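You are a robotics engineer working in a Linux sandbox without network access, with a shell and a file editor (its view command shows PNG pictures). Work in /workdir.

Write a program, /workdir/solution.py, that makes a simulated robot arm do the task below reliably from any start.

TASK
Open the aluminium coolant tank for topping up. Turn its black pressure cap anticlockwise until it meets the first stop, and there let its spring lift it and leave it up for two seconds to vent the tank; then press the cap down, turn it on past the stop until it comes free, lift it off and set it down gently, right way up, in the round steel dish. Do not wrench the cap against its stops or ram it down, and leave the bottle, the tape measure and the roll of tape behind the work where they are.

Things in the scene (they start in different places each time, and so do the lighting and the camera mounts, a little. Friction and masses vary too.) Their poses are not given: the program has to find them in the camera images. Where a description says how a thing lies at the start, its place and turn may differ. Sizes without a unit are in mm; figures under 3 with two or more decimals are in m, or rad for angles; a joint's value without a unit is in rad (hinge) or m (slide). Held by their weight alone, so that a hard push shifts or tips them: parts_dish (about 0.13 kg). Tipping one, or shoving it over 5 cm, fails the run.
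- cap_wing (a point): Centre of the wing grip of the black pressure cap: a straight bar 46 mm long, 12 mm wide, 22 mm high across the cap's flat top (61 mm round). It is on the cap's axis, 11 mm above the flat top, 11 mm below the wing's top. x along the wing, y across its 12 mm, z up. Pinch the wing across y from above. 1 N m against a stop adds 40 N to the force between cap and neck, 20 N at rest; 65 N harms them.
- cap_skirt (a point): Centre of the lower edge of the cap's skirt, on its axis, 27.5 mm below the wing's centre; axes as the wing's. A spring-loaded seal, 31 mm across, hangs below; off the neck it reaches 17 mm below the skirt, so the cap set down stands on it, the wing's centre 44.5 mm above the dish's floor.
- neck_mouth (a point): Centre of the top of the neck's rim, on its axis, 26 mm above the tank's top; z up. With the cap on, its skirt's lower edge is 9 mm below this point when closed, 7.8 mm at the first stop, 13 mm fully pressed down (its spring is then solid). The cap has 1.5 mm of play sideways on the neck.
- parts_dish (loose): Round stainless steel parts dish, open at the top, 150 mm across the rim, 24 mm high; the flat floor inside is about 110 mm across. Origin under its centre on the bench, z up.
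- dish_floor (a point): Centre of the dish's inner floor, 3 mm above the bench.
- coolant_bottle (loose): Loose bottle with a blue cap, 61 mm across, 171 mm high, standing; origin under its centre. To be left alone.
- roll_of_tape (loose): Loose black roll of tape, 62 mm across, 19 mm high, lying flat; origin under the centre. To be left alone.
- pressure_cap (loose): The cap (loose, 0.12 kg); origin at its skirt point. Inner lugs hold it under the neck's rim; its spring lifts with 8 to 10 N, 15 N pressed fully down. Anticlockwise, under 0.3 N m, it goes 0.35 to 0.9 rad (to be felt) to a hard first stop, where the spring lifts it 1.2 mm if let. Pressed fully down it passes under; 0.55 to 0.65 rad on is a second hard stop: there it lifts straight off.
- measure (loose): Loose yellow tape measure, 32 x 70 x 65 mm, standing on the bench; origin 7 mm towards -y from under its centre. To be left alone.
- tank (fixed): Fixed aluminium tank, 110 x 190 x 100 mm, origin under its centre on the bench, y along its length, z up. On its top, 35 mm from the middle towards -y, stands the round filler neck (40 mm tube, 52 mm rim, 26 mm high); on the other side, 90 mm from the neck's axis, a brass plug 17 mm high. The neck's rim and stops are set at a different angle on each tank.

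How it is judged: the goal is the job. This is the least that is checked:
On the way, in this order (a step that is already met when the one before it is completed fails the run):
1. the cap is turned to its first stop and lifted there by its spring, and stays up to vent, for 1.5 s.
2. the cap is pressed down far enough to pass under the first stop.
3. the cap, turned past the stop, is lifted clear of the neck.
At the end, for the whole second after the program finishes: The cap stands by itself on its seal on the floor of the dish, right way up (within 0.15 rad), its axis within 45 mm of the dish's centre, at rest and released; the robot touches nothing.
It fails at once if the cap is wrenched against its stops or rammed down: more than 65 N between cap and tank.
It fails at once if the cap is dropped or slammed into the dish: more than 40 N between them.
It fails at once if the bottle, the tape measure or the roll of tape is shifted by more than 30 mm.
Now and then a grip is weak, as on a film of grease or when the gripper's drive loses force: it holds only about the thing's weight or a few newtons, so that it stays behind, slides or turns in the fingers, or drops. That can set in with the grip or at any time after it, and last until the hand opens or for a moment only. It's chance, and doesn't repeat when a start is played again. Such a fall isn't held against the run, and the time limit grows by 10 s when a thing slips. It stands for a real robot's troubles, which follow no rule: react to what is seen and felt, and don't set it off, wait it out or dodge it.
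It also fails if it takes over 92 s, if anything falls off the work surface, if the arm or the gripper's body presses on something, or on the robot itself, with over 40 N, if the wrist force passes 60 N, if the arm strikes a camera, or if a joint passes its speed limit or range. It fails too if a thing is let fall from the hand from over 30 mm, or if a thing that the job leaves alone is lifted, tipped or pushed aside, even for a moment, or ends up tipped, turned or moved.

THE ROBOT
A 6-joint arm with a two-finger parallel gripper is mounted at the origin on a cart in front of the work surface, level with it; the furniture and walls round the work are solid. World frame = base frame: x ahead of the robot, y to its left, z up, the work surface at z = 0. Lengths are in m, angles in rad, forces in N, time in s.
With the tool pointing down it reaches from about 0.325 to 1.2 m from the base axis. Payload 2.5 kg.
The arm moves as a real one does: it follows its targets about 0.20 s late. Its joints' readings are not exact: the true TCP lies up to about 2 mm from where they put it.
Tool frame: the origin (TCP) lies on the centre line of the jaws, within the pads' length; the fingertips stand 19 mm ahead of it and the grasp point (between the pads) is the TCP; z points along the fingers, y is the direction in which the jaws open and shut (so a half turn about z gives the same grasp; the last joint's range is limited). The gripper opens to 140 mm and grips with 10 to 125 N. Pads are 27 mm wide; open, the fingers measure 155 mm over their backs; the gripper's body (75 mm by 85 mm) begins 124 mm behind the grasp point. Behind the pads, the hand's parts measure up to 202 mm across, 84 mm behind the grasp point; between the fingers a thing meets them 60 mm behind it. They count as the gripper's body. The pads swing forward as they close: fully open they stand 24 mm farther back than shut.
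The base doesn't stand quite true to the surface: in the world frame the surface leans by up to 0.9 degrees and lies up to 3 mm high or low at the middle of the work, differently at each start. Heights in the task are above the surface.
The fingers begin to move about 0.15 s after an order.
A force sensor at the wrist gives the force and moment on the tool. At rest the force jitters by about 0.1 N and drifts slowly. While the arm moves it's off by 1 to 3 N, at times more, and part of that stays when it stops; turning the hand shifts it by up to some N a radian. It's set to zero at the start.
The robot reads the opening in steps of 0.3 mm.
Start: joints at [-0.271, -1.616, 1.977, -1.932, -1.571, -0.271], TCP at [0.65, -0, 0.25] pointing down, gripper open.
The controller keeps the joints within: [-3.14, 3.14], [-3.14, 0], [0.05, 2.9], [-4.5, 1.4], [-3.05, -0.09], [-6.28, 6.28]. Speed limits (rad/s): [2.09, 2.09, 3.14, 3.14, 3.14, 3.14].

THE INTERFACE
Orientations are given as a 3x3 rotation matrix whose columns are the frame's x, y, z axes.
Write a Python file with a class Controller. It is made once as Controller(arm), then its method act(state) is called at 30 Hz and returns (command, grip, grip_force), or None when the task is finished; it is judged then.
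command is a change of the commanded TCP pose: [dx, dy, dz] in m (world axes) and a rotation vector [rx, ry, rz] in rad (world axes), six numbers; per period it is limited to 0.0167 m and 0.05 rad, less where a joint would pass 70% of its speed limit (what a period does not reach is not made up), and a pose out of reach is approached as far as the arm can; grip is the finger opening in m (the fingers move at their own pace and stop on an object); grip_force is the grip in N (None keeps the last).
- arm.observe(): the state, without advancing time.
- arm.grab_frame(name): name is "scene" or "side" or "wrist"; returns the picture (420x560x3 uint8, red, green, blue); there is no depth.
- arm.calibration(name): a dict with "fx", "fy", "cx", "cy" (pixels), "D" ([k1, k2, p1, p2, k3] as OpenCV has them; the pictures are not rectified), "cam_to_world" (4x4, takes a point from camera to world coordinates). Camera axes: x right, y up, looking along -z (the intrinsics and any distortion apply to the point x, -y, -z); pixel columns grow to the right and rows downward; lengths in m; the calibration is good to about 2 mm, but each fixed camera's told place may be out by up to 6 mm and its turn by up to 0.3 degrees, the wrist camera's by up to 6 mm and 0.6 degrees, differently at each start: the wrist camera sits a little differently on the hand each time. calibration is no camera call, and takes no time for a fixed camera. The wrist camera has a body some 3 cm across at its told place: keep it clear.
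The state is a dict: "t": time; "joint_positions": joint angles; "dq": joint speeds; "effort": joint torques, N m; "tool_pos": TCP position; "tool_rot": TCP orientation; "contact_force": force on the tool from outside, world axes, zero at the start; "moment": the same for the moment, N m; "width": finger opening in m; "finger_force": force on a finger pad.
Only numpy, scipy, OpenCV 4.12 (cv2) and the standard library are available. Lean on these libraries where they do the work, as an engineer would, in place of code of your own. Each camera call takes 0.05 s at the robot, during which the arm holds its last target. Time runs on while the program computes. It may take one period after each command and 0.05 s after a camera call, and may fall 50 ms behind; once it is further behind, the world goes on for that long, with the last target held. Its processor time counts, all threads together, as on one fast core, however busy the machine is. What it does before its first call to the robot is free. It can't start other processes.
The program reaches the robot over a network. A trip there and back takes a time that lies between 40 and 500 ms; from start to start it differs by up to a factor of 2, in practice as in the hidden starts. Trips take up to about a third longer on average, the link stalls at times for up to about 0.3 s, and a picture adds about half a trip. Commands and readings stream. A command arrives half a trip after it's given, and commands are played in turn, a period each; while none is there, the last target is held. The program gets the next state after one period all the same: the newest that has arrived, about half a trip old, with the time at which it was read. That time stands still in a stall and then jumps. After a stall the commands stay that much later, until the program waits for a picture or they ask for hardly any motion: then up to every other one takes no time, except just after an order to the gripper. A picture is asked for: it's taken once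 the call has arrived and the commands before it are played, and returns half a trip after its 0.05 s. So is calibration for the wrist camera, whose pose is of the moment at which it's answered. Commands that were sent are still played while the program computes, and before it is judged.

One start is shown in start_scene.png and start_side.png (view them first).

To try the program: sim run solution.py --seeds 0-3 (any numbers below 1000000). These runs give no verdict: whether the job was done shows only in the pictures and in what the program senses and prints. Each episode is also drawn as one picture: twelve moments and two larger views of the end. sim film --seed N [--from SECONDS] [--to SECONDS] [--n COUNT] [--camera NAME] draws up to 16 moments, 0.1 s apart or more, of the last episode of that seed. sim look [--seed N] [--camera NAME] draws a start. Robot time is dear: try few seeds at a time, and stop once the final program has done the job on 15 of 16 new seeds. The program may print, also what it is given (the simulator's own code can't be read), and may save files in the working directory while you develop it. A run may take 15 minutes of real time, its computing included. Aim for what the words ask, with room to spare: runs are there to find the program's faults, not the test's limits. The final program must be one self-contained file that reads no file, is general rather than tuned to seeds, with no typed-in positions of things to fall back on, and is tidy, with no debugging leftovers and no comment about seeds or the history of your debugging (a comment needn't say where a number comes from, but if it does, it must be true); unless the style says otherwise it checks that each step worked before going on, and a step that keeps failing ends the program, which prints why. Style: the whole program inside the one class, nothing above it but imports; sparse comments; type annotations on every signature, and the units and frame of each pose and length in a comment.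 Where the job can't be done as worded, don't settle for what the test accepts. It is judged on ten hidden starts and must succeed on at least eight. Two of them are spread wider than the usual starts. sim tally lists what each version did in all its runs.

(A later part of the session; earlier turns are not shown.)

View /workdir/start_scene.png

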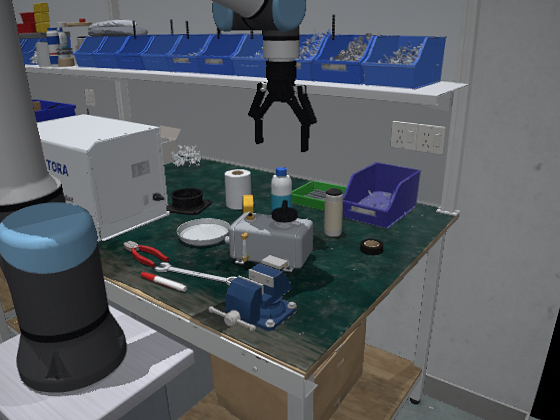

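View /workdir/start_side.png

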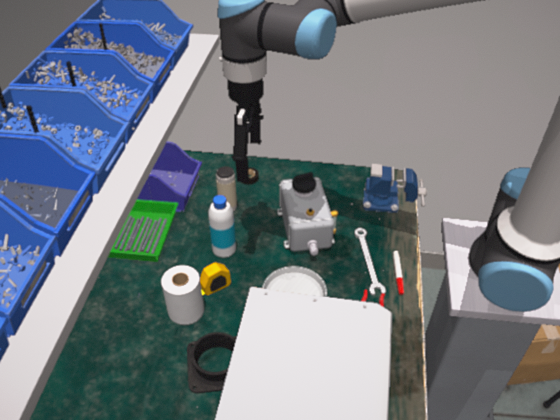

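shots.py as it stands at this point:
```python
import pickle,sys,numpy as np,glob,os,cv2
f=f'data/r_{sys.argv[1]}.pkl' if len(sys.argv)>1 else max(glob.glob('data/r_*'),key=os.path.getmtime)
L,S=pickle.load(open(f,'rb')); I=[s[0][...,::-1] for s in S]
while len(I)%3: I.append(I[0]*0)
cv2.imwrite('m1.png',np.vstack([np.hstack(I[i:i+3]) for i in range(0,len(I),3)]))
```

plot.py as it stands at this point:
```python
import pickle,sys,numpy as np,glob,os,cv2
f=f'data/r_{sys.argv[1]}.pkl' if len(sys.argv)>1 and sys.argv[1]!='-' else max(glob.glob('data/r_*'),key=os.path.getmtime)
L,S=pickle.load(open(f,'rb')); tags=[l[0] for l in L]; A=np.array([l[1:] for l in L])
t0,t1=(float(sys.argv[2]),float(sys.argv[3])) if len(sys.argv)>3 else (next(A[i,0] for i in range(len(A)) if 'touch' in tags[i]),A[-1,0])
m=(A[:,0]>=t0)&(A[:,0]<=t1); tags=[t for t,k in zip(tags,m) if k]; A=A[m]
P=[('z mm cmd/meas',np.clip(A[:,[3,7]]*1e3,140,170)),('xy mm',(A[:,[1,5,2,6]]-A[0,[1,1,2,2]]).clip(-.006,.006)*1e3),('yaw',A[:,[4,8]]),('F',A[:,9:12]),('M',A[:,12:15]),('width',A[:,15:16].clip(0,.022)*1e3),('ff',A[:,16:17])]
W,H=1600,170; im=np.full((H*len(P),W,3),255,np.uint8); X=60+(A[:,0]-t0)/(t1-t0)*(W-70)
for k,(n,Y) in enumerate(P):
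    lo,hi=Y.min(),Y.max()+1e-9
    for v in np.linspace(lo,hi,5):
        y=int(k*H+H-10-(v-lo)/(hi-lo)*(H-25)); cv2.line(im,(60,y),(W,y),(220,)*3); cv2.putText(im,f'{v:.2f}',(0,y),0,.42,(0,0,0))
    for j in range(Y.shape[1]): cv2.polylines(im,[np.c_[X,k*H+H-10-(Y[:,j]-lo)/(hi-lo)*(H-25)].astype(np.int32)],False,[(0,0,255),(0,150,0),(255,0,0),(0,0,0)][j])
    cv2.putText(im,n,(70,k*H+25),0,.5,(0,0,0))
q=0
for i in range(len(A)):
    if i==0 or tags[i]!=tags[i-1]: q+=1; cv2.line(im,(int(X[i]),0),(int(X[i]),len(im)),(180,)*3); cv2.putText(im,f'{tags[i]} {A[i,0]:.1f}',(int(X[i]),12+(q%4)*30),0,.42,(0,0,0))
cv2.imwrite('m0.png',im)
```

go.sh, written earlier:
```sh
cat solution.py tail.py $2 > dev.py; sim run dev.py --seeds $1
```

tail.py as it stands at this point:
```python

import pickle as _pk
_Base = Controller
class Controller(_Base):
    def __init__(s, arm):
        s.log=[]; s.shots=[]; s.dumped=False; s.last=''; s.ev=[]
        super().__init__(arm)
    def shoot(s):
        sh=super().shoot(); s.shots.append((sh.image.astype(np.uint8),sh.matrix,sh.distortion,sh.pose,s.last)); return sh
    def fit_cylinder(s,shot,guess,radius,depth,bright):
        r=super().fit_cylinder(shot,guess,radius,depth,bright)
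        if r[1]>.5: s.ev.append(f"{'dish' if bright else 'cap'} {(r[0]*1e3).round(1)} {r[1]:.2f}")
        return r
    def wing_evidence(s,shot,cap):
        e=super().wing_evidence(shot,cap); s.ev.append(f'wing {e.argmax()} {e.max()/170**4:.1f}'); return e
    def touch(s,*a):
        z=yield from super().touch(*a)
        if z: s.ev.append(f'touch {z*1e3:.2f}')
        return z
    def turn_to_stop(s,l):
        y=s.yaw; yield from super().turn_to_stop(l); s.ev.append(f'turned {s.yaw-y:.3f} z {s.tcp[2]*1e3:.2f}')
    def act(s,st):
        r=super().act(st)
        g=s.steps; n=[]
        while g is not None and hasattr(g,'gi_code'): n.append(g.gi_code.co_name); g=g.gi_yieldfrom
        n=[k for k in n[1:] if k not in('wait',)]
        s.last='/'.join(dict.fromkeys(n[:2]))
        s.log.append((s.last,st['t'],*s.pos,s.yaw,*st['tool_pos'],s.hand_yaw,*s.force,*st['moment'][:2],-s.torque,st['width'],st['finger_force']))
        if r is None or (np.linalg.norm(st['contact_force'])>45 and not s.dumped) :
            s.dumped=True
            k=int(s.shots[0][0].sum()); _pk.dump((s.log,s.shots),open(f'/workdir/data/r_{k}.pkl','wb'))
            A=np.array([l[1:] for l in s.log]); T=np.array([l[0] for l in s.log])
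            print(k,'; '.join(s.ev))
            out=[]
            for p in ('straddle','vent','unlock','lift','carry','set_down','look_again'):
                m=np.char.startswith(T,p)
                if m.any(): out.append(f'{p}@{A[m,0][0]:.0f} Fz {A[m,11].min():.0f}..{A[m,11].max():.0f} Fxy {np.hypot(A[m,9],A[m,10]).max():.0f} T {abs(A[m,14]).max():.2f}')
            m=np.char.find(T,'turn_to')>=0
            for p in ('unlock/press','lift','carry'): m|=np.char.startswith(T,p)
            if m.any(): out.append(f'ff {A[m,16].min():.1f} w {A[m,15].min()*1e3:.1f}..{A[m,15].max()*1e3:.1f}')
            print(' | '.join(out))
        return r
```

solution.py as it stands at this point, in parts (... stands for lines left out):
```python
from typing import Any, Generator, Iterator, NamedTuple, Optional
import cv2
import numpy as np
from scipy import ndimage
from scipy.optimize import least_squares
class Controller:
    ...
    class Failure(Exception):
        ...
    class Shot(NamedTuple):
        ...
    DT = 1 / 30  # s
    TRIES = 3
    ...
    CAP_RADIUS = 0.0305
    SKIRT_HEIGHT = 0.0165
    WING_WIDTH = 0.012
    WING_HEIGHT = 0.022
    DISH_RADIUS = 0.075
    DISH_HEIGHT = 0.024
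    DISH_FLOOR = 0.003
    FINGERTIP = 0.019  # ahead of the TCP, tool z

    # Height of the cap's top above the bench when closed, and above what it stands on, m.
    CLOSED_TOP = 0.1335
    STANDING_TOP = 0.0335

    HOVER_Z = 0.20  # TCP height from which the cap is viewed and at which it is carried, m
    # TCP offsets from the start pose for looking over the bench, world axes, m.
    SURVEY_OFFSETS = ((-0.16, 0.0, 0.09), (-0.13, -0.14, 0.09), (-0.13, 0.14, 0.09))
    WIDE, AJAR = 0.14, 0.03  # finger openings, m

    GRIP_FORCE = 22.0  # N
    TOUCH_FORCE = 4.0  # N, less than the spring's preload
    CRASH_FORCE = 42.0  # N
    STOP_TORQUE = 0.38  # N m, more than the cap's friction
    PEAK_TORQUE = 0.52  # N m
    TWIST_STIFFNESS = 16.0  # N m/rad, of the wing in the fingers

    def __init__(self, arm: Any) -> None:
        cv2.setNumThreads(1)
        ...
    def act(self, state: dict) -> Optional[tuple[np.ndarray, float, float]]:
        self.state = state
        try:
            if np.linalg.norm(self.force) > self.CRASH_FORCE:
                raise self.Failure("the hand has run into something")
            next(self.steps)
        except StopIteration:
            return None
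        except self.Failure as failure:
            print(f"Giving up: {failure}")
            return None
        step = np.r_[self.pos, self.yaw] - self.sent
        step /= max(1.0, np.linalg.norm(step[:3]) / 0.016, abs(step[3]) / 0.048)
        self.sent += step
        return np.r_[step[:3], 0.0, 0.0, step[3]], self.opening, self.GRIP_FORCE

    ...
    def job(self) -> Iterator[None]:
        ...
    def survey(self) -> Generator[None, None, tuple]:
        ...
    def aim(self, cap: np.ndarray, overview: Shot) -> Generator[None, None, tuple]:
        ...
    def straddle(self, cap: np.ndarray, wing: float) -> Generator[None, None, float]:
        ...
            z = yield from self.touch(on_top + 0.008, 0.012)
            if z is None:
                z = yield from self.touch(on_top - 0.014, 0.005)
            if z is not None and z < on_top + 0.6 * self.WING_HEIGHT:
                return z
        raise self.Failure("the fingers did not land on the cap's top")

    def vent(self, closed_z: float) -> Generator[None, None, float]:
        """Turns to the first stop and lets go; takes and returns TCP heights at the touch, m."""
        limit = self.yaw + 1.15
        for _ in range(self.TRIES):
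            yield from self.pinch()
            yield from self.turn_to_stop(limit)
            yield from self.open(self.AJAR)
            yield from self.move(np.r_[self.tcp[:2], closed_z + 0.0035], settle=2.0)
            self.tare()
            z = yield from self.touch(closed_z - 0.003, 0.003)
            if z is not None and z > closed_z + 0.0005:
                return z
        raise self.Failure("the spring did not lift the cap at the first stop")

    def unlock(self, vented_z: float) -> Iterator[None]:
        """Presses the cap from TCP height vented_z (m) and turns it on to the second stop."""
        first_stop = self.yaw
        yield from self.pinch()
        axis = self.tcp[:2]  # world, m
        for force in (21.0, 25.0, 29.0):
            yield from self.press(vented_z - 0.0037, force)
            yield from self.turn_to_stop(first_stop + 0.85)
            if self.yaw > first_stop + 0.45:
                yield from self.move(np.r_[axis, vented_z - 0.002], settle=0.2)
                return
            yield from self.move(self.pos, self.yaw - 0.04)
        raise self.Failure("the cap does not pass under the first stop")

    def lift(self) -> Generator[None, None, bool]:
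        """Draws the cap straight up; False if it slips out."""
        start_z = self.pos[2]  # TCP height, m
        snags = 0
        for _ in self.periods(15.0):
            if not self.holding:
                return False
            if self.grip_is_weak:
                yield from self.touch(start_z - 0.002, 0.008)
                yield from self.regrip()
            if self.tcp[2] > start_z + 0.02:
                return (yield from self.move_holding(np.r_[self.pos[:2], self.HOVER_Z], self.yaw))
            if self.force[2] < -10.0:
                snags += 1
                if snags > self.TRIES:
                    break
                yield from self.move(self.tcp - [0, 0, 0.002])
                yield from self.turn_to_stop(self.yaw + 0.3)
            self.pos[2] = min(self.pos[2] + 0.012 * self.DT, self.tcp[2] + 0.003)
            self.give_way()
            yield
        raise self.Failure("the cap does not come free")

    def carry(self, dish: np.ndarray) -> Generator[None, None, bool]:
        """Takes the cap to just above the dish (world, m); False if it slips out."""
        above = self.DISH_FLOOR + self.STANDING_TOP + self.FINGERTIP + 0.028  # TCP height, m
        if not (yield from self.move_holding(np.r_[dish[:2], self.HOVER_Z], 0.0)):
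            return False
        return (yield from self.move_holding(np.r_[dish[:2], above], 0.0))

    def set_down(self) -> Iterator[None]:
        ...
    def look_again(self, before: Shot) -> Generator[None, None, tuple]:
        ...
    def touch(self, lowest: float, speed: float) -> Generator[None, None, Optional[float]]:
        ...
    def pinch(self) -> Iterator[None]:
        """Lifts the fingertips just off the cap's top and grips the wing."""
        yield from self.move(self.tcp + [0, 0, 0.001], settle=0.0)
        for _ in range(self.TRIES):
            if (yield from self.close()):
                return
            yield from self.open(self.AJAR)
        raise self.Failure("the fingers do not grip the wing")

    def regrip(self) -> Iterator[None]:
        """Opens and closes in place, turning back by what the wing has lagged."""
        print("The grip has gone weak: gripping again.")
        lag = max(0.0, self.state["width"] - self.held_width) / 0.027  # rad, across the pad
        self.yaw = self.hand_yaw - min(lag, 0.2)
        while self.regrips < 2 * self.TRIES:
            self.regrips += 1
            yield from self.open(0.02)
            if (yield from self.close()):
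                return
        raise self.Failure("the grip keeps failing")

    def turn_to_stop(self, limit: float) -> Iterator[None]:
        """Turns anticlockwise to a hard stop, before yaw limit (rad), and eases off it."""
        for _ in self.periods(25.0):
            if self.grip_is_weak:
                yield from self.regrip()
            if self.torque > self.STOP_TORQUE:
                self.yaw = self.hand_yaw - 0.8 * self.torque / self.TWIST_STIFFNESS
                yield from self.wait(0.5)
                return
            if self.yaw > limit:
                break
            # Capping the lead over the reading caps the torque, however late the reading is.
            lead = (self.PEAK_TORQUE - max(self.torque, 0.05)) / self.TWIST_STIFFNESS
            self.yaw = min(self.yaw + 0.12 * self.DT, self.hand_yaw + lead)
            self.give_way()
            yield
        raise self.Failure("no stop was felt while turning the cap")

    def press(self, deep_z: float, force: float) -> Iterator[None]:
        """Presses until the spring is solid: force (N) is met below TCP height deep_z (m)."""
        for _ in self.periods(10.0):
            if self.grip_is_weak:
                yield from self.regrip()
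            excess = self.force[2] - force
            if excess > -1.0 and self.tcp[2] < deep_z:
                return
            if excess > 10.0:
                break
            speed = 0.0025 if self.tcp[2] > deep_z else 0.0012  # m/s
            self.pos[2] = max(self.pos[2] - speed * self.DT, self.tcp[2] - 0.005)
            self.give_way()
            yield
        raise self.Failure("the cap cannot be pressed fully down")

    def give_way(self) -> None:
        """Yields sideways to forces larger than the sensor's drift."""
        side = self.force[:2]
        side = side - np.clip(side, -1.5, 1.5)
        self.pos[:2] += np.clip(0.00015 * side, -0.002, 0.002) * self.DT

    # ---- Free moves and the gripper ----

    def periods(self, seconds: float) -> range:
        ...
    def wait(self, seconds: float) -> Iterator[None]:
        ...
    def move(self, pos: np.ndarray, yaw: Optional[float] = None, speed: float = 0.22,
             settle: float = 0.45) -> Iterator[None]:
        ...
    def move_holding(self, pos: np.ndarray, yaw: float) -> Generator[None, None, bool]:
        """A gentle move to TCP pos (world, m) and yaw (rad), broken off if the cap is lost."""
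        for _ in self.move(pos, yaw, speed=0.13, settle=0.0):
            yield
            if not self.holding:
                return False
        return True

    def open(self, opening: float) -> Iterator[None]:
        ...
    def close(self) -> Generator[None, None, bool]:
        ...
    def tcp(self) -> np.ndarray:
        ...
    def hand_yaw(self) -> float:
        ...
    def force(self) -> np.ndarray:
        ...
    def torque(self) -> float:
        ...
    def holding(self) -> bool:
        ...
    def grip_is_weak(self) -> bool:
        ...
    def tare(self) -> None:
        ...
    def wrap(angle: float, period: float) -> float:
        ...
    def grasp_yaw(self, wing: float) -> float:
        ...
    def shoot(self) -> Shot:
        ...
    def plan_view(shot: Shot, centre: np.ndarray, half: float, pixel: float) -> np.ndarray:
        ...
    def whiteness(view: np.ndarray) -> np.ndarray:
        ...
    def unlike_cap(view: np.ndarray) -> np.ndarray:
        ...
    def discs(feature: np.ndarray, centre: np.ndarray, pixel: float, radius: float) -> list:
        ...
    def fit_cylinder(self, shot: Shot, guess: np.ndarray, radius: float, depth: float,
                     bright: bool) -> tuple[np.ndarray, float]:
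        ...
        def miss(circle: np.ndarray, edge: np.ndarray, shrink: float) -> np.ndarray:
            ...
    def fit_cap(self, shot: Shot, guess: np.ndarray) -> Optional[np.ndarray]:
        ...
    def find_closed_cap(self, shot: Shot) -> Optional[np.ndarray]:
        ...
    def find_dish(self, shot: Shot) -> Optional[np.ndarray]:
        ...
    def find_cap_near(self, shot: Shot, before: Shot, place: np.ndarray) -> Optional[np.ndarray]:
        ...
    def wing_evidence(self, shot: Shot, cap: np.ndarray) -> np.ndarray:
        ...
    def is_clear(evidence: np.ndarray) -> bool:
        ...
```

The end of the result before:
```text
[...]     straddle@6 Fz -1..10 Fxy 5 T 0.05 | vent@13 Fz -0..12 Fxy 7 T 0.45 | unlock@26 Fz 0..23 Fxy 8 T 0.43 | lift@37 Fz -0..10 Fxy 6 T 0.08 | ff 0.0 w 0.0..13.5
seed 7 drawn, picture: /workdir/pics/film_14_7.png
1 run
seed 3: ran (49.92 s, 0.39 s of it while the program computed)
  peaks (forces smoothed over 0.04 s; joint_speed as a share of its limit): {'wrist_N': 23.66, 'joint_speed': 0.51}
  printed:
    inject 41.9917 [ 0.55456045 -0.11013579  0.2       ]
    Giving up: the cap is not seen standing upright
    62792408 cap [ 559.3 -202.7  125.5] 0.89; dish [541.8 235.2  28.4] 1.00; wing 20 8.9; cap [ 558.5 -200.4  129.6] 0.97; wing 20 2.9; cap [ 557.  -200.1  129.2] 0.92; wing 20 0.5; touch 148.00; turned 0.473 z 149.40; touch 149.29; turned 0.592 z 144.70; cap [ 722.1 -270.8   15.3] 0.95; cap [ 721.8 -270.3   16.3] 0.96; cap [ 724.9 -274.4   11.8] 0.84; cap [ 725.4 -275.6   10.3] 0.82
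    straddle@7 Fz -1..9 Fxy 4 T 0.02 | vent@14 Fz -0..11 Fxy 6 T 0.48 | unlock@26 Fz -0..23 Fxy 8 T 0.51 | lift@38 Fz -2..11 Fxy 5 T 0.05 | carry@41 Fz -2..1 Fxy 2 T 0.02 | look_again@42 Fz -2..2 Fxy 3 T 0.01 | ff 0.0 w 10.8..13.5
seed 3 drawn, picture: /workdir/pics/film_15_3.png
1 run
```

```bash
cd /workdir; sim film --seed 3 --from 41.9 --to 43.4 --n 12 --camera side; python3 shots.py 62792408
```

View /workdir/m1.png

```text
picture: /workdir/pics/part_0_3.png
```

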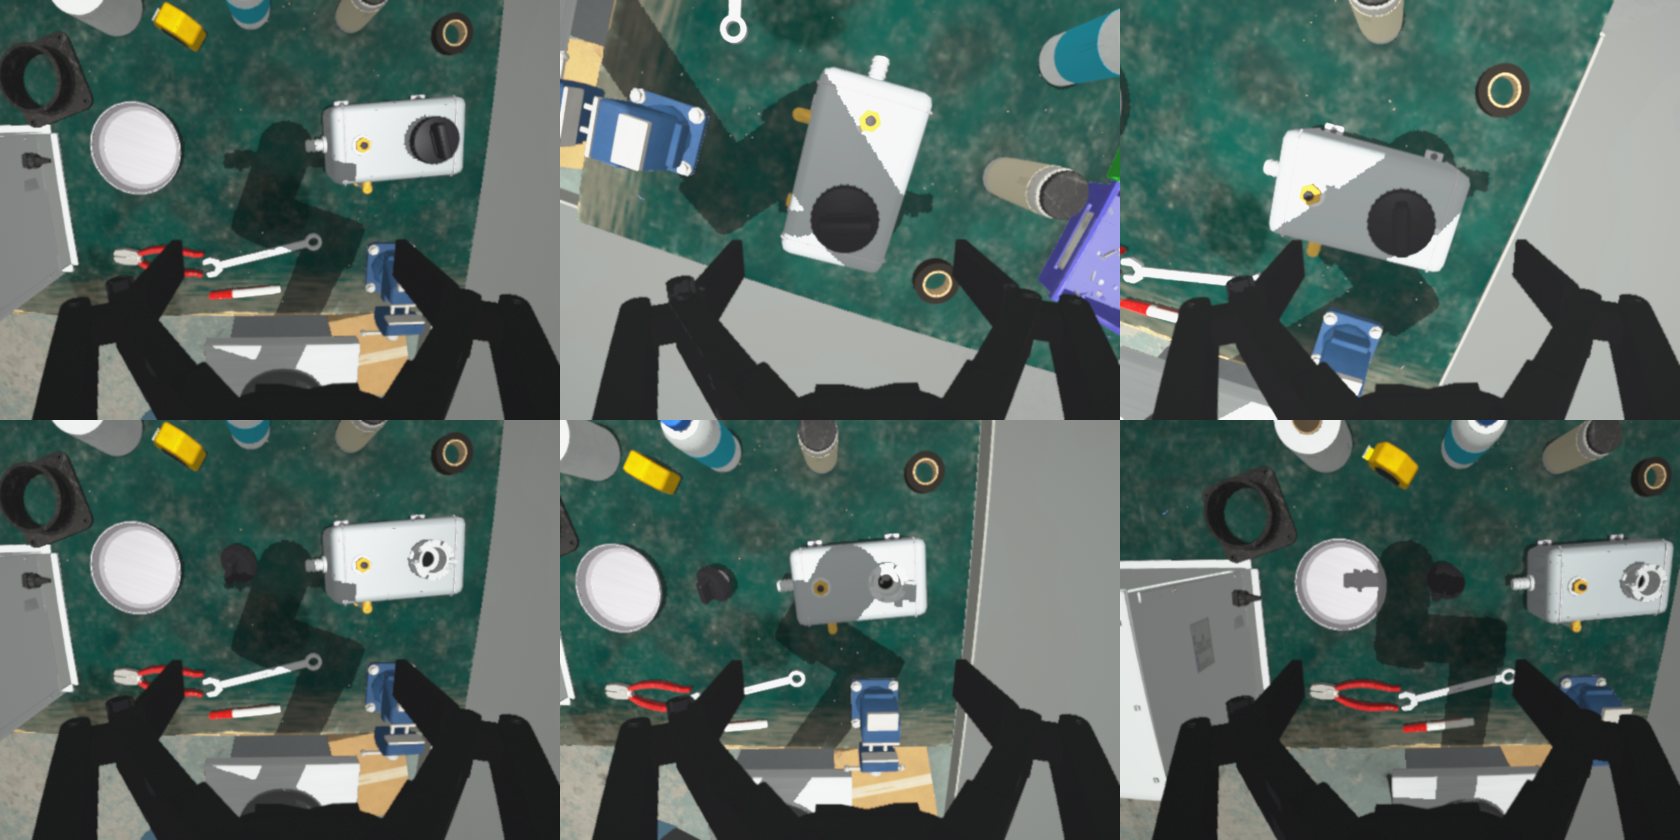

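```bash
cd /workdir; cat > inj.py <<'E'

_B2=Controller
class Controller(_B2):
    PLAN=@P@
    n=0; t0=None
    def act(s,st):
        if s.t0 is not None:
            kind=s.PLAN[0][2]; st=dict(st); dt=st['t']-s.t0
            if kind!='weak':
                if dt>(.45 if kind=='drop' else 2.0): st['width']=0.0; st['finger_force']=0.0
                else: st['width']=0.0108; st['finger_force']=25.
        r=super().act(st)
        if r is None: return r
        if s.t0 is not None and r[1]>0: s.t0=None; s.n=0; s.PLAN=s.PLAN[1:]
        if s.t0 is None and s.PLAN and s.last.startswith(s.PLAN[0][0]):
            s.n+=1
            if s.n>=s.PLAN[0][1]: s.t0=st['t']; print('inject',s.PLAN[0],s.t0,s.pos)
        if s.t0 is not None: r=(r[0],0.0135,r[2])
        return r
E
sed "s|@P@|[('vent/turn',60,'weak'),('unlock/turn',50,'weak'),('lift',3,'stay'),('lift',25,'weak')]|" inj.py > i1.py; sh go.sh 7 i1.py;  sed "s|@P@|[('carry',52,'drop')]|" inj.py > i2.py; sh go.sh 3 i2.py; python3 shots.py 62792408
```

View /workdir/m1.png

```text
seed 7: ran (35.53 s, 0.08 s of it while the program computed)
  peaks (forces smoothed over 0.04 s; joint_speed as a share of its limit): {'wrist_N': 23.83, 'joint_speed': 0.51}
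  printed:
    inject ('vent/turn', 60, 'weak') 15.7833 [ 0.51904491 -0.14377078  0.15166382]
    The grip has gone weak: gripping again.
    inject ('unlock/turn', 50, 'weak') 33.4417 [ 0.51809298 -0.14274611  0.14605323]
    The grip has gone weak: gripping again.
    Giving up: the hand has run into something
    59520165 cap [ 518.7 -146.1  128.4] 0.94; dish [479.2 139.4  31.8] 1.00; wing 0 10.5; cap [ 518.2 -145.4  131.6] 0.98; wing 0 2.5; cap [ 517.2 -143.2  132.5] 1.00; wing 179 0.5; touch 150.90; turned 0.595 z 152.14; touch 152.08
    straddle@6 Fz -1..10 Fxy 5 T 0.05 | vent@13 Fz -3..11 Fxy 7 T 0.46 | unlock@28 Fz -0..36 Fxy 28 T 0.15 | ff 0.0 w 10.8..19.9
seed 7 drawn, picture: /workdir/pics/film_16_7.png
1 run
seed 3: ran (56.72 s, 0.48 s of it while the program computed)
  peaks (forces smoothed over 0.04 s; joint_speed as a share of its limit): {'wrist_N': 23.66, 'joint_speed': 0.51}
  printed:
    inject ('carry', 52, 'drop') 42.7333 [0.54934953 0.03134578 0.2       ]
    The cap is not in the dish: picking it up again.
    Giving up: the cap's centre and wing could not be made out
    62792408 cap [ 559.3 -202.7  125.5] 0.89; dish [541.8 235.2  28.4] 1.00; wing 20 8.9; cap [ 558.5 -200.4  129.6] 0.97; wing 20 2.9; cap [ 557.  -200.1  129.2] 0.92; wing 20 0.5; touch 148.00; turned 0.473 z 149.40; touch 149.29; turned 0.592 z 144.70; cap [553.5   9.9  42.3] 0.79; cap [553.6   9.6  43. ] 0.83; wing 32 0.3; dish [540.5 232.2  29.7] 1.00; wing 32 0.3; cap [554.4  13.6  33. ] 0.51
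    straddle@7 Fz -1..9 Fxy 4 T 0.02 | vent@14 Fz -0..11 Fxy 6 T 0.48 | unlock@26 Fz -0..23 Fxy 8 T 0.51 | lift@38 Fz -2..11 Fxy 5 T 0.05 | carry@41 Fz -2..1 Fxy 2 T 0.02 | look_again@43 Fz -2..2 Fxy 2 T 0.01 | ff 25.0 w 10.8..10.8
seed 3 drawn, picture: /workdir/pics/film_17_3.png
1 run
```

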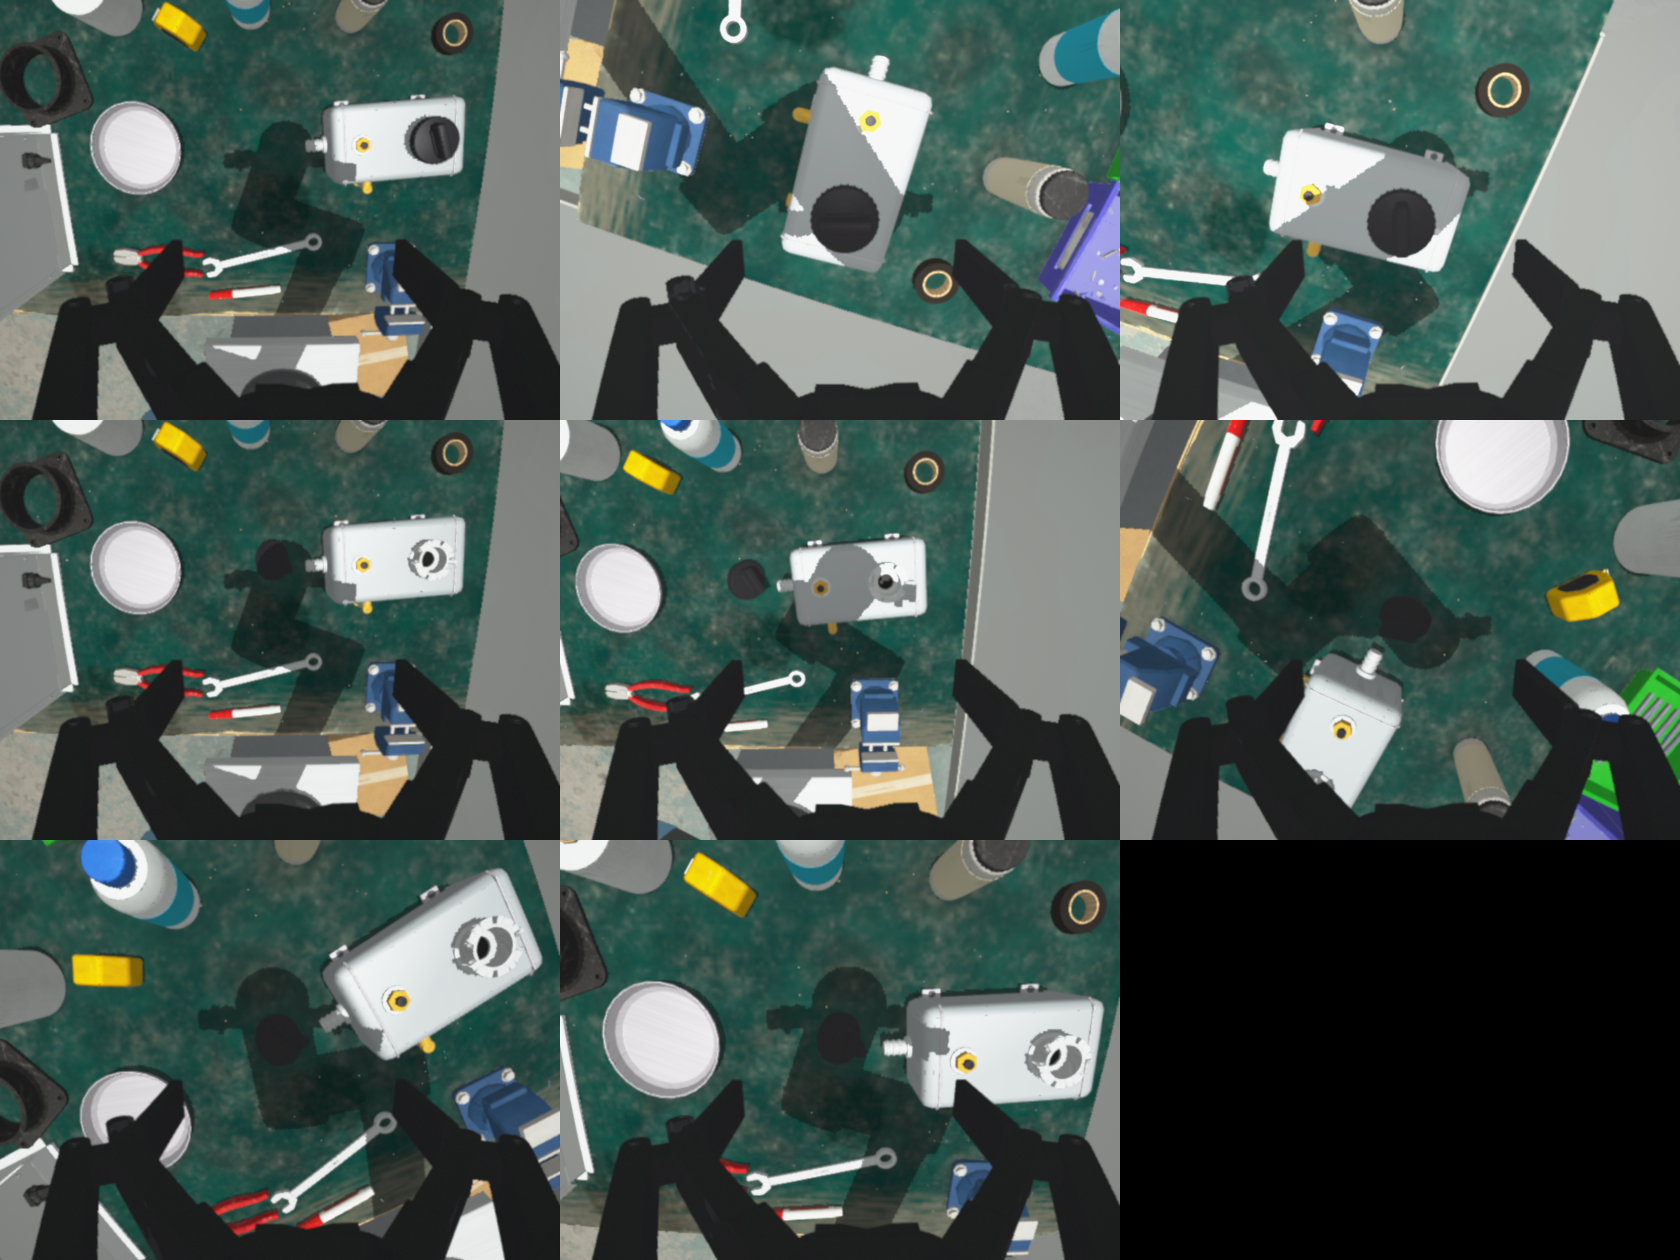

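```bash
cd /workdir; python3 - <<'E'
s=open('solution.py').read()
def rep(a,b):
    global s
    assert s.count(a)==1,a
    s=s.replace(a,b)
def between(a,b,new):
    global s
    i=s.index(a); j=s.index(b,i) if b else len(s)
    s=s[:i]+new+s[j:]
between("    def vent(","    def carry(",'''    def vent(self, closed_z: float) -> Generator[None, None, float]:
        """Turns to the first stop and lets go; takes and returns TCP heights at the touch, m."""
        limit = self.yaw + 1.15
        for _ in range(self.TRIES):
            yield from self.pinch()
            while not (yield from self.turn_to_stop(limit)):
                yield from self.regrip()
            yield from self.open(self.AJAR)
            yield from self.move(np.r_[self.tcp[:2], closed_z + 0.0035], settle=2.0)
            self.tare()
            z = yield from self.touch(closed_z - 0.003, 0.003)
            if z is not None and z > closed_z + 0.0005:
                return z
        raise self.Failure("the spring did not lift the cap at the first stop")

    def unlock(self, vented_z: float) -> Iterator[None]:
        """Presses the cap from TCP height vented_z (m) and turns it on to the second stop."""
        first_stop = self.yaw
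        yield from self.pinch()
        axis = self.tcp[:2]  # world, m
        for force in self.PRESS_FORCES:
            while not ((yield from self.press(vented_z - 0.0037, force))
                       and (yield from self.turn_to_stop(first_stop + 0.85))):
                yield from self.regrip()
            if self.yaw > first_stop + 0.45:
                yield from self.move(np.r_[axis, vented_z - 0.002], settle=0.2)
                return
            yield from self.move(self.pos, self.yaw - 0.04)
        raise self.Failure("the cap does not pass under the first stop")

    def lift(self) -> Generator[None, None, bool]:
        """Draws the cap straight up; False if it slips out."""
        start_z = self.pos[2]  # TCP height, m
        snags = 0
        for _ in self.periods(15.0):
            if not self.holding:
                return False
            if self.grip_is_weak:
                yield from self.touch(start_z - 0.003, 0.008)
                yield from self.regrip()
            if self.tcp[2] > start_z + 0.02:
                return (yield from self.move_holding(np.r_[self.pos[:2], self.HOVER_Z], self.yaw))
            if self.force[2] < -10.0:
                snags += 1
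                if snags > self.TRIES:
                    break
                yield from self.move(self.tcp - [0, 0, 0.002])
                yield from self.turn_to_stop(self.yaw + 0.3)
            self.pos[2] = min(self.pos[2] + 0.012 * self.DT, self.tcp[2] + 0.003)
            self.give_way()
            yield
        raise self.Failure("the cap does not come free")

''')
between("    def regrip(","    def give_way(",'''    def regrip(self) -> Iterator[None]:
        """Lets go of the seated cap, lines up with the wing again and takes a fresh grip."""
        self.regrips += 1
        if self.regrips > 2 * self.TRIES:
            raise self.Failure("the grip keeps failing")
        print("The grip has gone weak: gripping again.")
        lag = np.clip((self.state["width"] - self.held_width) / self.PAD_WIDTH, 0.0, 0.2)  # rad
        start = self.tcp  # world, m
        yield from self.move(start, self.hand_yaw - lag, settle=0.2)
        yield from self.open(self.AJAR)
        yield from self.move(start + [0, 0, 0.012])
        self.tare()
        if (yield from self.touch(start[2] - 0.02, 0.006)) is None:
            raise self.Failure("the cap is no longer under the fingers")
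        yield from self.pinch()

    def turn_to_stop(self, limit: float) -> Generator[None, None, bool]:
        """Turns anticlockwise to a stop before yaw limit (rad); False if the grip gives way."""
        for _ in self.periods(25.0):
            if self.grip_is_weak:
                return False
            if self.torque > self.STOP_TORQUE:
                self.yaw = self.hand_yaw - 0.8 * self.torque / self.TWIST_STIFFNESS
                yield from self.wait(0.5)
                return True
            if self.yaw > limit:
                break
            # Capping the lead over the reading caps the torque, however late the reading is.
            lead = (self.PEAK_TORQUE - max(self.torque, 0.05)) / self.TWIST_STIFFNESS
            self.yaw = min(self.yaw + 0.12 * self.DT, self.hand_yaw + lead)
            self.give_way()
            yield
        raise self.Failure("no stop was felt while turning the cap")

    def press(self, deep_z: float, force: float) -> Generator[None, None, bool]:
        """Presses until force (N) is met below TCP height deep_z (m); False if the grip gives way."""
        for _ in self.periods(10.0):
            if self.grip_is_weak:
                return False
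            if self.force[2] > force and self.tcp[2] < deep_z:
                return True
            if self.force[2] > force + 8.0:
                break
            speed = 0.0025 if self.tcp[2] > deep_z else 0.0012  # m/s
            self.pos[2] = max(self.pos[2] - speed * self.DT, self.tcp[2] - 0.005)
            self.give_way()
            yield
        raise self.Failure("the cap cannot be pressed fully down")

''')
rep("    CRASH_FORCE","    PRESS_FORCES = (20.0, 24.0, 28.0)  # N, more than the fully pressed spring\n    CRASH_FORCE")
rep("    FINGERTIP =","    PAD_WIDTH = 0.027\n    FINGERTIP =")
rep("self.tcp + [0, 0, 0.001], settle=0.0)","self.tcp + [0, 0, 0.001], settle=0.2)")
rep("speed=0.13","speed=0.18")
open('solution.py','w').write(s)
t=open('tail.py').read()
t=t.replace("y=s.yaw; yield from super().turn_to_stop(l); s.ev.append(f'turned {s.yaw-y:.3f} z {s.tcp[2]*1e3:.2f}')","y=s.yaw; r=yield from super().turn_to_stop(l); s.ev.append(f'turned {s.yaw-y:.3f} z {s.tcp[2]*1e3:.2f}'); return r")
open('tail.py','w').write(t)
E
sed "s|@P@|[('unlock/turn',25,'weak'),('lift',3,'stay')]|" inj.py > i1.py; sh go.sh 7 i1.py; python3 plot.py
```

View /workdir/m0.png

```text
seed 7: ran (79.08 s, 0.54 s of it while the program computed)
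  peaks (forces smoothed over 0.04 s; joint_speed as a share of its limit): {'wrist_N': 24.61, 'joint_speed': 0.52}
  printed:
    inject ('unlock/turn', 25, 'weak') 30.9917 [ 0.51829399 -0.14249466  0.14572906]
    The grip has gone weak: gripping again.
    inject ('lift', 3, 'stay') 47.8167 [ 0.51928929 -0.14354653  0.1512609 ]
    The cap is not in the dish: picking it up again.
    The cap stands in the dish.
    59520165 cap [ 518.7 -146.1  128.4] 0.94; dish [479.2 139.4  31.8] 1.00; wing 0 10.5; cap [ 518.2 -145.4  131.7] 0.98; wing 0 2.4; cap [ 517.3 -143.1  132.6] 1.00; wing 0 0.5; touch 150.88; turned 0.603 z 152.12; touch 152.06; turned 0.101 z 147.10; touch 152.05; turned 0.573 z 147.51; cap [ 519.4 -146.5  133.7] 0.87; cap [ 519.3 -146.6  133.5] 0.83; wing 67 5.6; dish [479.3 139.5  31.8] 1.00; wing 67 5.6; cap [ 518.2 -143.8  136.4] 0.99; wing 67 3.3; cap [ 519.9 -144.3  138.1] 1.00; wing 68 0.7; touch 154.84; touch 58.01; cap [474.1 138.5  34.5] 0.89; cap [474.2 138.5  34.8] 0.88; wing 0 9.0; dish [479.9 139.6  31.5] 1.00
    straddle@6 Fz -1..10 Fxy 5 T 0.04 | vent@13 Fz -1..12 Fxy 7 T 0.44 | unlock@26 Fz -0..24 Fxy 9 T 0.40 | lift@48 Fz -2..10 Fxy 4 T 0.06 | carry@67 Fz -3..1 Fxy 3 T 0.03 | set_down@70 Fz -3..7 Fxy 2 T 0.02 | look_again@50 Fz -2..3 Fxy 3 T 0.02 | ff 14.2 w 10.8..11.8
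seed 7 drawn, picture: /workdir/pics/film_18_7.png
1 run
```

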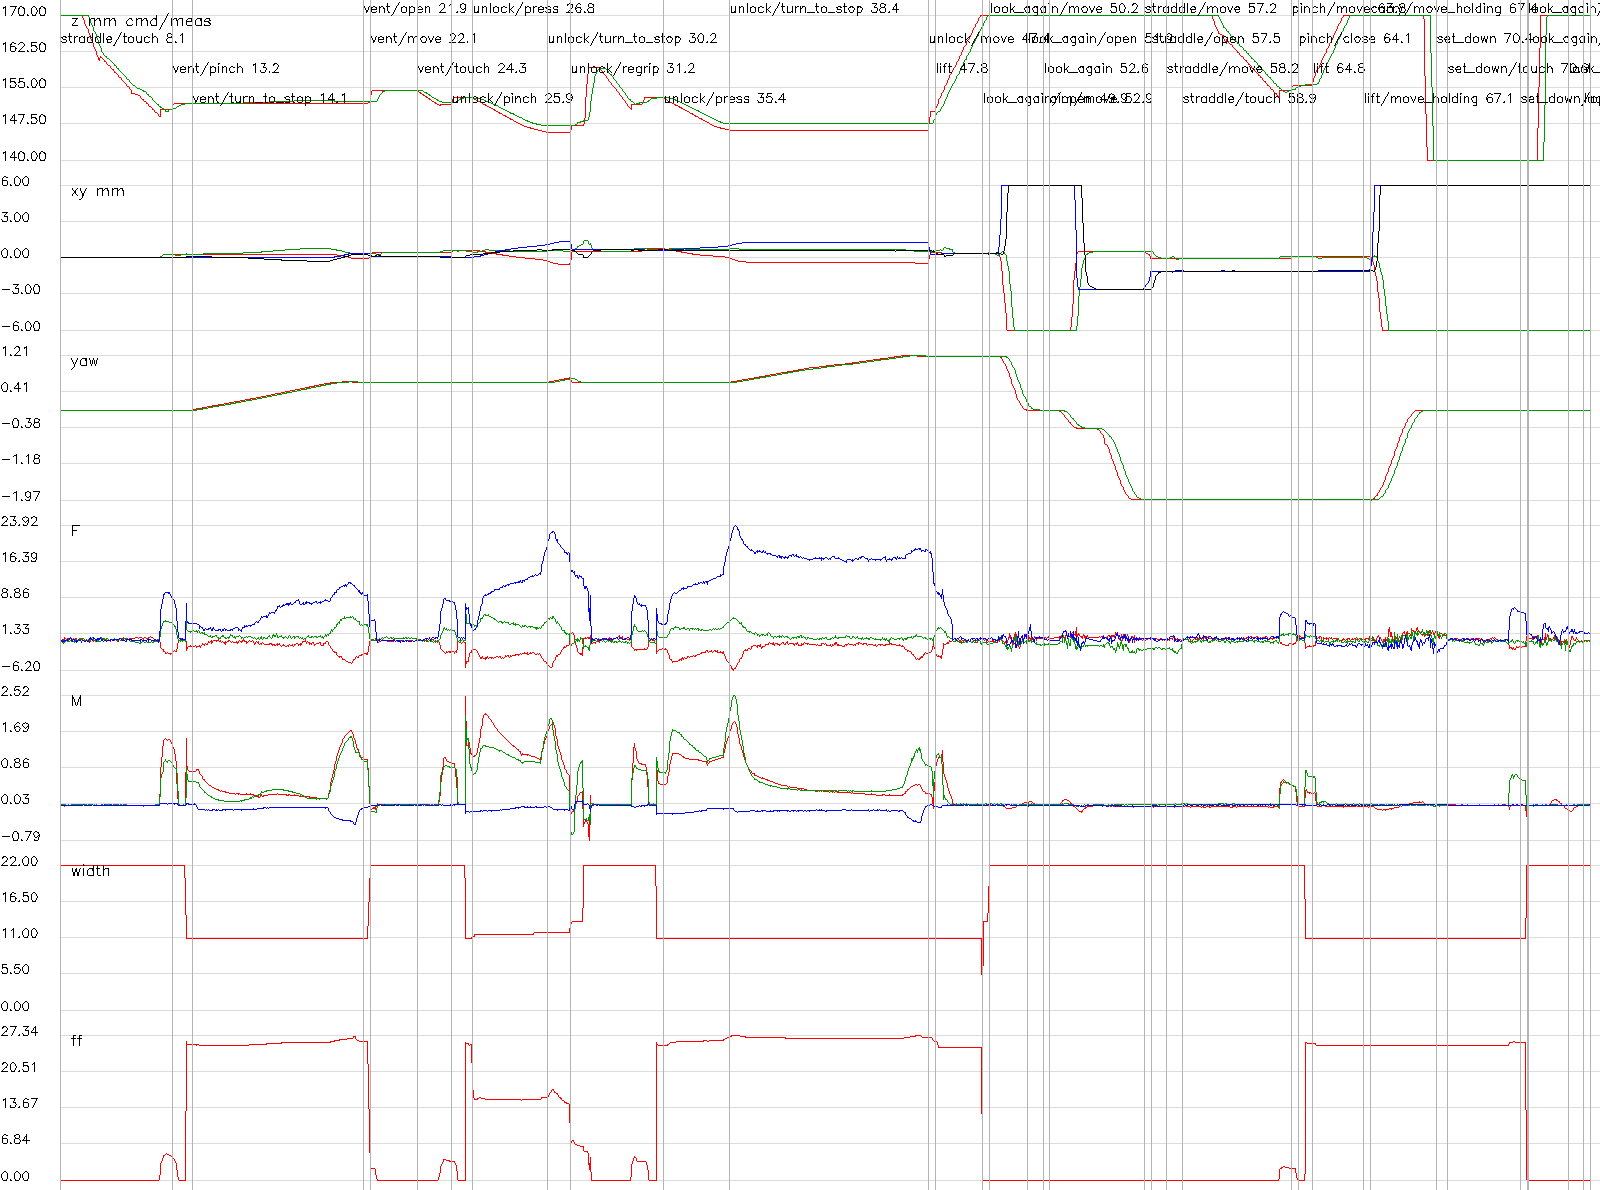

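```bash
cd /workdir; cat > show.py <<'E'
import pickle,numpy as np,sys
np.set_printoptions(precision=3,suppress=True,linewidth=200)
L,S=pickle.load(open(f'data/r_{sys.argv[1]}.pkl','rb')); A=np.array([l[1:] for l in L])
a,b,k=float(sys.argv[2]),float(sys.argv[3]),int(sys.argv[4])
for i in np.where((A[:,0]>a)&(A[:,0]<b))[0][::k]: print(L[i][0],np.r_[A[i,0],A[i,[3,7]]*1e3,A[i,[4,8]],A[i,9:15],A[i,15]*1e3,A[i,16]])
E
python3 show.py 59520165 26.4 27.3 1; python3 show.py 59520165 27.3 32.3 5
```

```text
unlock/pinch [ 26.425 152.886 152.842   0.603   0.603  -0.444  -0.125   0.347   0.011   0.018   0.01   23.927   0.   ]
unlock/pinch [ 26.45  152.886 152.852   0.603   0.603  -0.444  -0.004   0.36    0.014   0.011   0.01   18.198   0.   ]
unlock/pinch [ 26.483 152.886 152.856   0.603   0.603  -5.589   7.577   7.349   2.487   2.021  -0.179  10.784  25.931]
unlock/pinch [ 26.508 152.886 152.85    0.603   0.603  -4.349   3.508   6.337   1.367   1.456  -0.139  10.784  25.705]
unlock/pinch [ 26.55  152.886 152.899   0.603   0.603  -4.351   3.458   6.655   1.364   1.528  -0.139  10.784  25.711]
unlock/pinch [ 26.583 152.886 152.92    0.603   0.603  -4.45    3.464   6.592   1.361   1.524  -0.14   10.784  25.701]
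unlock/pinch [ 26.608 152.886 152.931   0.603   0.603  -4.447   3.502   6.683   1.355   1.529  -0.144  10.784  25.697]
unlock/pinch [ 26.658 152.886 152.936   0.603   0.603  -2.741   3.569   4.022   1.441   1.034  -0.154  10.784  25.431]
unlock/pinch [ 26.692 152.886 152.874   0.603   0.603  -2.487   3.188   3.087   1.186   0.864  -0.148  10.784  25.482]
unlock/pinch [ 26.717 152.886 152.851   0.603   0.603  -2.53    2.932   3.256   1.175   0.85   -0.148  10.784  25.505]
unlock/pinch [ 26.758 152.886 152.84    0.603   0.603  -2.453   3.176   3.107   1.185   0.869  -0.146  10.784  25.491]
unlock/press [ 26.783 152.802 152.813   0.603   0.603  -2.044   3.048   2.04    1.114   0.709  -0.144  11.121  18.654]
unlock/press [ 26.825 152.719 152.785   0.603   0.603  -2.011   3.187   2.06    1.118   0.706  -0.141  11.121  15.626]
unlock/press [ 26.858 152.636 152.78    0.603   0.603  -2.028   3.062   2.248   1.126   0.723  -0.149  11.121  15.322]
unlock/press [ 26.883 152.552 152.781   0.603   0.603  -1.961   2.917   2.139   1.117   0.719  -0.136  11.458  15.19 ]
unlock/press [ 26.925 152.469 152.774   0.603   0.603  -1.939   3.03    2.176   1.134   0.729  -0.137  11.458  15.141]
unlock/press [ 26.958 152.386 152.759   0.603   0.603  -2.141   2.872   2.538   1.153   0.759  -0.14   11.458  15.193]
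unlock/press [ 26.992 152.302 152.74    0.603   0.603  -2.436   3.184   2.919   1.202   0.817  -0.135  11.458  15.271]
unlock/press [ 27.025 152.219 152.712   0.603   0.603  -2.448   3.171   3.699   1.259   0.902  -0.138  11.458  15.364]
unlock/press [ 27.058 152.136 152.686   0.603   0.603  -2.844   3.419   4.392   1.353   1.018  -0.136  11.458  15.454]
unlock/press [ 27.092 152.052 152.656   0.603   0.603  -3.246   3.677   5.484   1.463   1.153  -0.133  11.458  15.523]
unlock/press [ 27.125 151.969 152.625   0.603   0.603  -3.56    3.863   6.434   1.581   1.267  -0.127  11.458  15.521]
unlock/press [ 27.158 151.886 152.587   0.603   0.603  -3.736   4.405   6.693   1.684   1.295  -0.133  11.458  15.498]
unlock/press [ 27.192 151.802 152.548   0.603   0.603  -3.76    4.478   7.254   1.775   1.295  -0.129  11.458  15.457]
unlock/press [ 27.217 151.719 152.515   0.603   0.603  -3.49    4.5     7.7     1.845   1.308  -0.134  11.458  15.455]
unlock/press [ 27.258 151.636 152.461   0.603   0.603  -3.497   4.794   8.531   1.953   1.326  -0.133  11.458  15.431]
unlock/press [ 27.292 151.552 152.415   0.603   0.603  -3.767   5.007   8.981   2.036   1.353  -0.129  11.458  15.455]
unlock/press [ 27.325 151.469 152.365   0.603   0.603  -3.745   5.261   9.308   2.078   1.355  -0.129  11.458  15.335]
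unlock/press [ 27.492 151.052 152.029   0.603   0.603  -3.747   5.262   9.625   2.022   1.339  -0.129  11.458  15.146]
unlock/press [ 27.658 150.636 151.664   0.603   0.603  -3.796   4.627   9.932   1.907   1.319  -0.134  11.458  15.157]
unlock/press [ 27.825 150.219 151.295   0.603   0.603  -3.519   4.238  10.508   1.779   1.289  -0.119  11.458  15.122]
unlock/press [ 27.992 149.802 150.931   0.603   0.603  -3.388   3.814  10.526   1.667   1.245  -0.115  11.458  15.125]
unlock/press [ 28.15  149.386 150.6     0.603   0.603  -3.578   3.603  10.994   1.585   1.219  -0.108  11.458  15.117]
unlock/press [ 28.317 148.969 150.192   0.603   0.603  -3.299   3.752  11.407   1.499   1.167  -0.094  11.458  15.135]
unlock/press [ 28.483 148.552 149.811   0.603   0.603  -3.36    3.351  11.842   1.418   1.124  -0.082  11.458  15.141]
unlock/press [ 28.658 148.136 149.426   0.603   0.603  -3.253   3.189  11.754   1.345   1.09   -0.065  11.458  15.142]
unlock/press [ 28.825 147.719 149.052   0.603   0.603  -2.914   3.283  11.97    1.276   1.043  -0.058  11.458  15.134]
unlock/press [ 28.983 147.302 148.693   0.603   0.603  -2.956   2.556  11.892   1.141   0.967  -0.03   11.458  15.08 ]
unlock/press [ 29.158 146.929 148.292   0.603   0.603  -2.609   2.747  12.196   1.158   0.988  -0.047  11.458  15.132]
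unlock/press [ 29.317 146.729 147.939   0.603   0.603  -2.946   2.746  13.023   1.148   1.002  -0.044  11.458  15.141]
unlock/press [ 29.492 146.529 147.664   0.603   0.603  -2.63    2.768  13.282   1.122   1.002  -0.045  11.458  15.129]
unlock/press [ 29.658 146.329 147.475   0.603   0.603  -2.989   2.225  13.473   1.084   0.978  -0.039  11.795  15.133]
unlock/press [ 29.817 146.129 147.306   0.603   0.603  -2.827   2.578  13.776   1.054   0.969  -0.044  11.795  15.126]
unlock/press [ 29.983 145.929 147.204   0.603   0.603  -3.961   3.258  16.677   1.317   1.345  -0.041  11.795  15.566]
unlock/press [ 30.158 145.729 147.141   0.603   0.603  -4.982   3.821  19.837   1.607   1.724  -0.037  11.795  15.658]
unlock/turn_to_stop [ 30.325 145.729 147.089   0.623   0.603  -5.667   4.61   22.144   1.827   1.977  -0.04   11.795  16.578]
unlock/turn_to_stop [ 30.492 145.729 147.083   0.64    0.613  -4.295   4.409  22.433   1.795   1.522  -0.092  11.795  16.573]
unlock/turn_to_stop [ 30.65  145.729 147.092   0.654   0.628  -3.122   3.742  20.47    1.418   1.052  -0.105  11.795  16.207]
unlock/turn_to_stop [ 30.825 145.729 147.104   0.67    0.645  -2.332   2.233  19.347   1.06    0.674  -0.105  11.795  15.334]
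unlock/turn_to_stop [ 30.992 145.729 147.111   0.686   0.66   -1.589   1.654  18.117   0.823   0.433  -0.101  11.795  14.541]
unlock/turn_to_stop [ 31.158 145.729 147.116   0.702   0.676  -0.936   1.433  17.972   0.687   0.322  -0.098  11.795  14.248]
unlock/regrip [ 31.317 147.099 147.109   0.607   0.69    1.521  -0.714  14.401  -0.138  -0.667  -0.091  13.48    7.41 ]
unlock/regrip [ 31.483 147.099 147.434   0.607   0.662  -1.255   0.052  13.432   0.045   0.346   0.093  13.48    6.62 ]
unlock/regrip [ 31.658 147.099 147.844   0.607   0.62   -2.851   0.411  13.295   0.294   0.96    0.088  13.48    6.402]
unlock/regrip [ 31.825 147.099 148.154   0.607   0.61    0.414  -1.43   11.686  -0.455  -0.293   0.011  27.297   5.549]
unlock/regrip [ 31.983 156.84  148.161   0.607   0.607   0.482  -1.43   10.697  -0.393  -0.346   0.029  29.993   5.325]
unlock/regrip [ 32.142 159.099 151.199   0.607   0.607  -0.198   0.128   6.559   0.082   0.017  -0.127  29.993   3.381]
```

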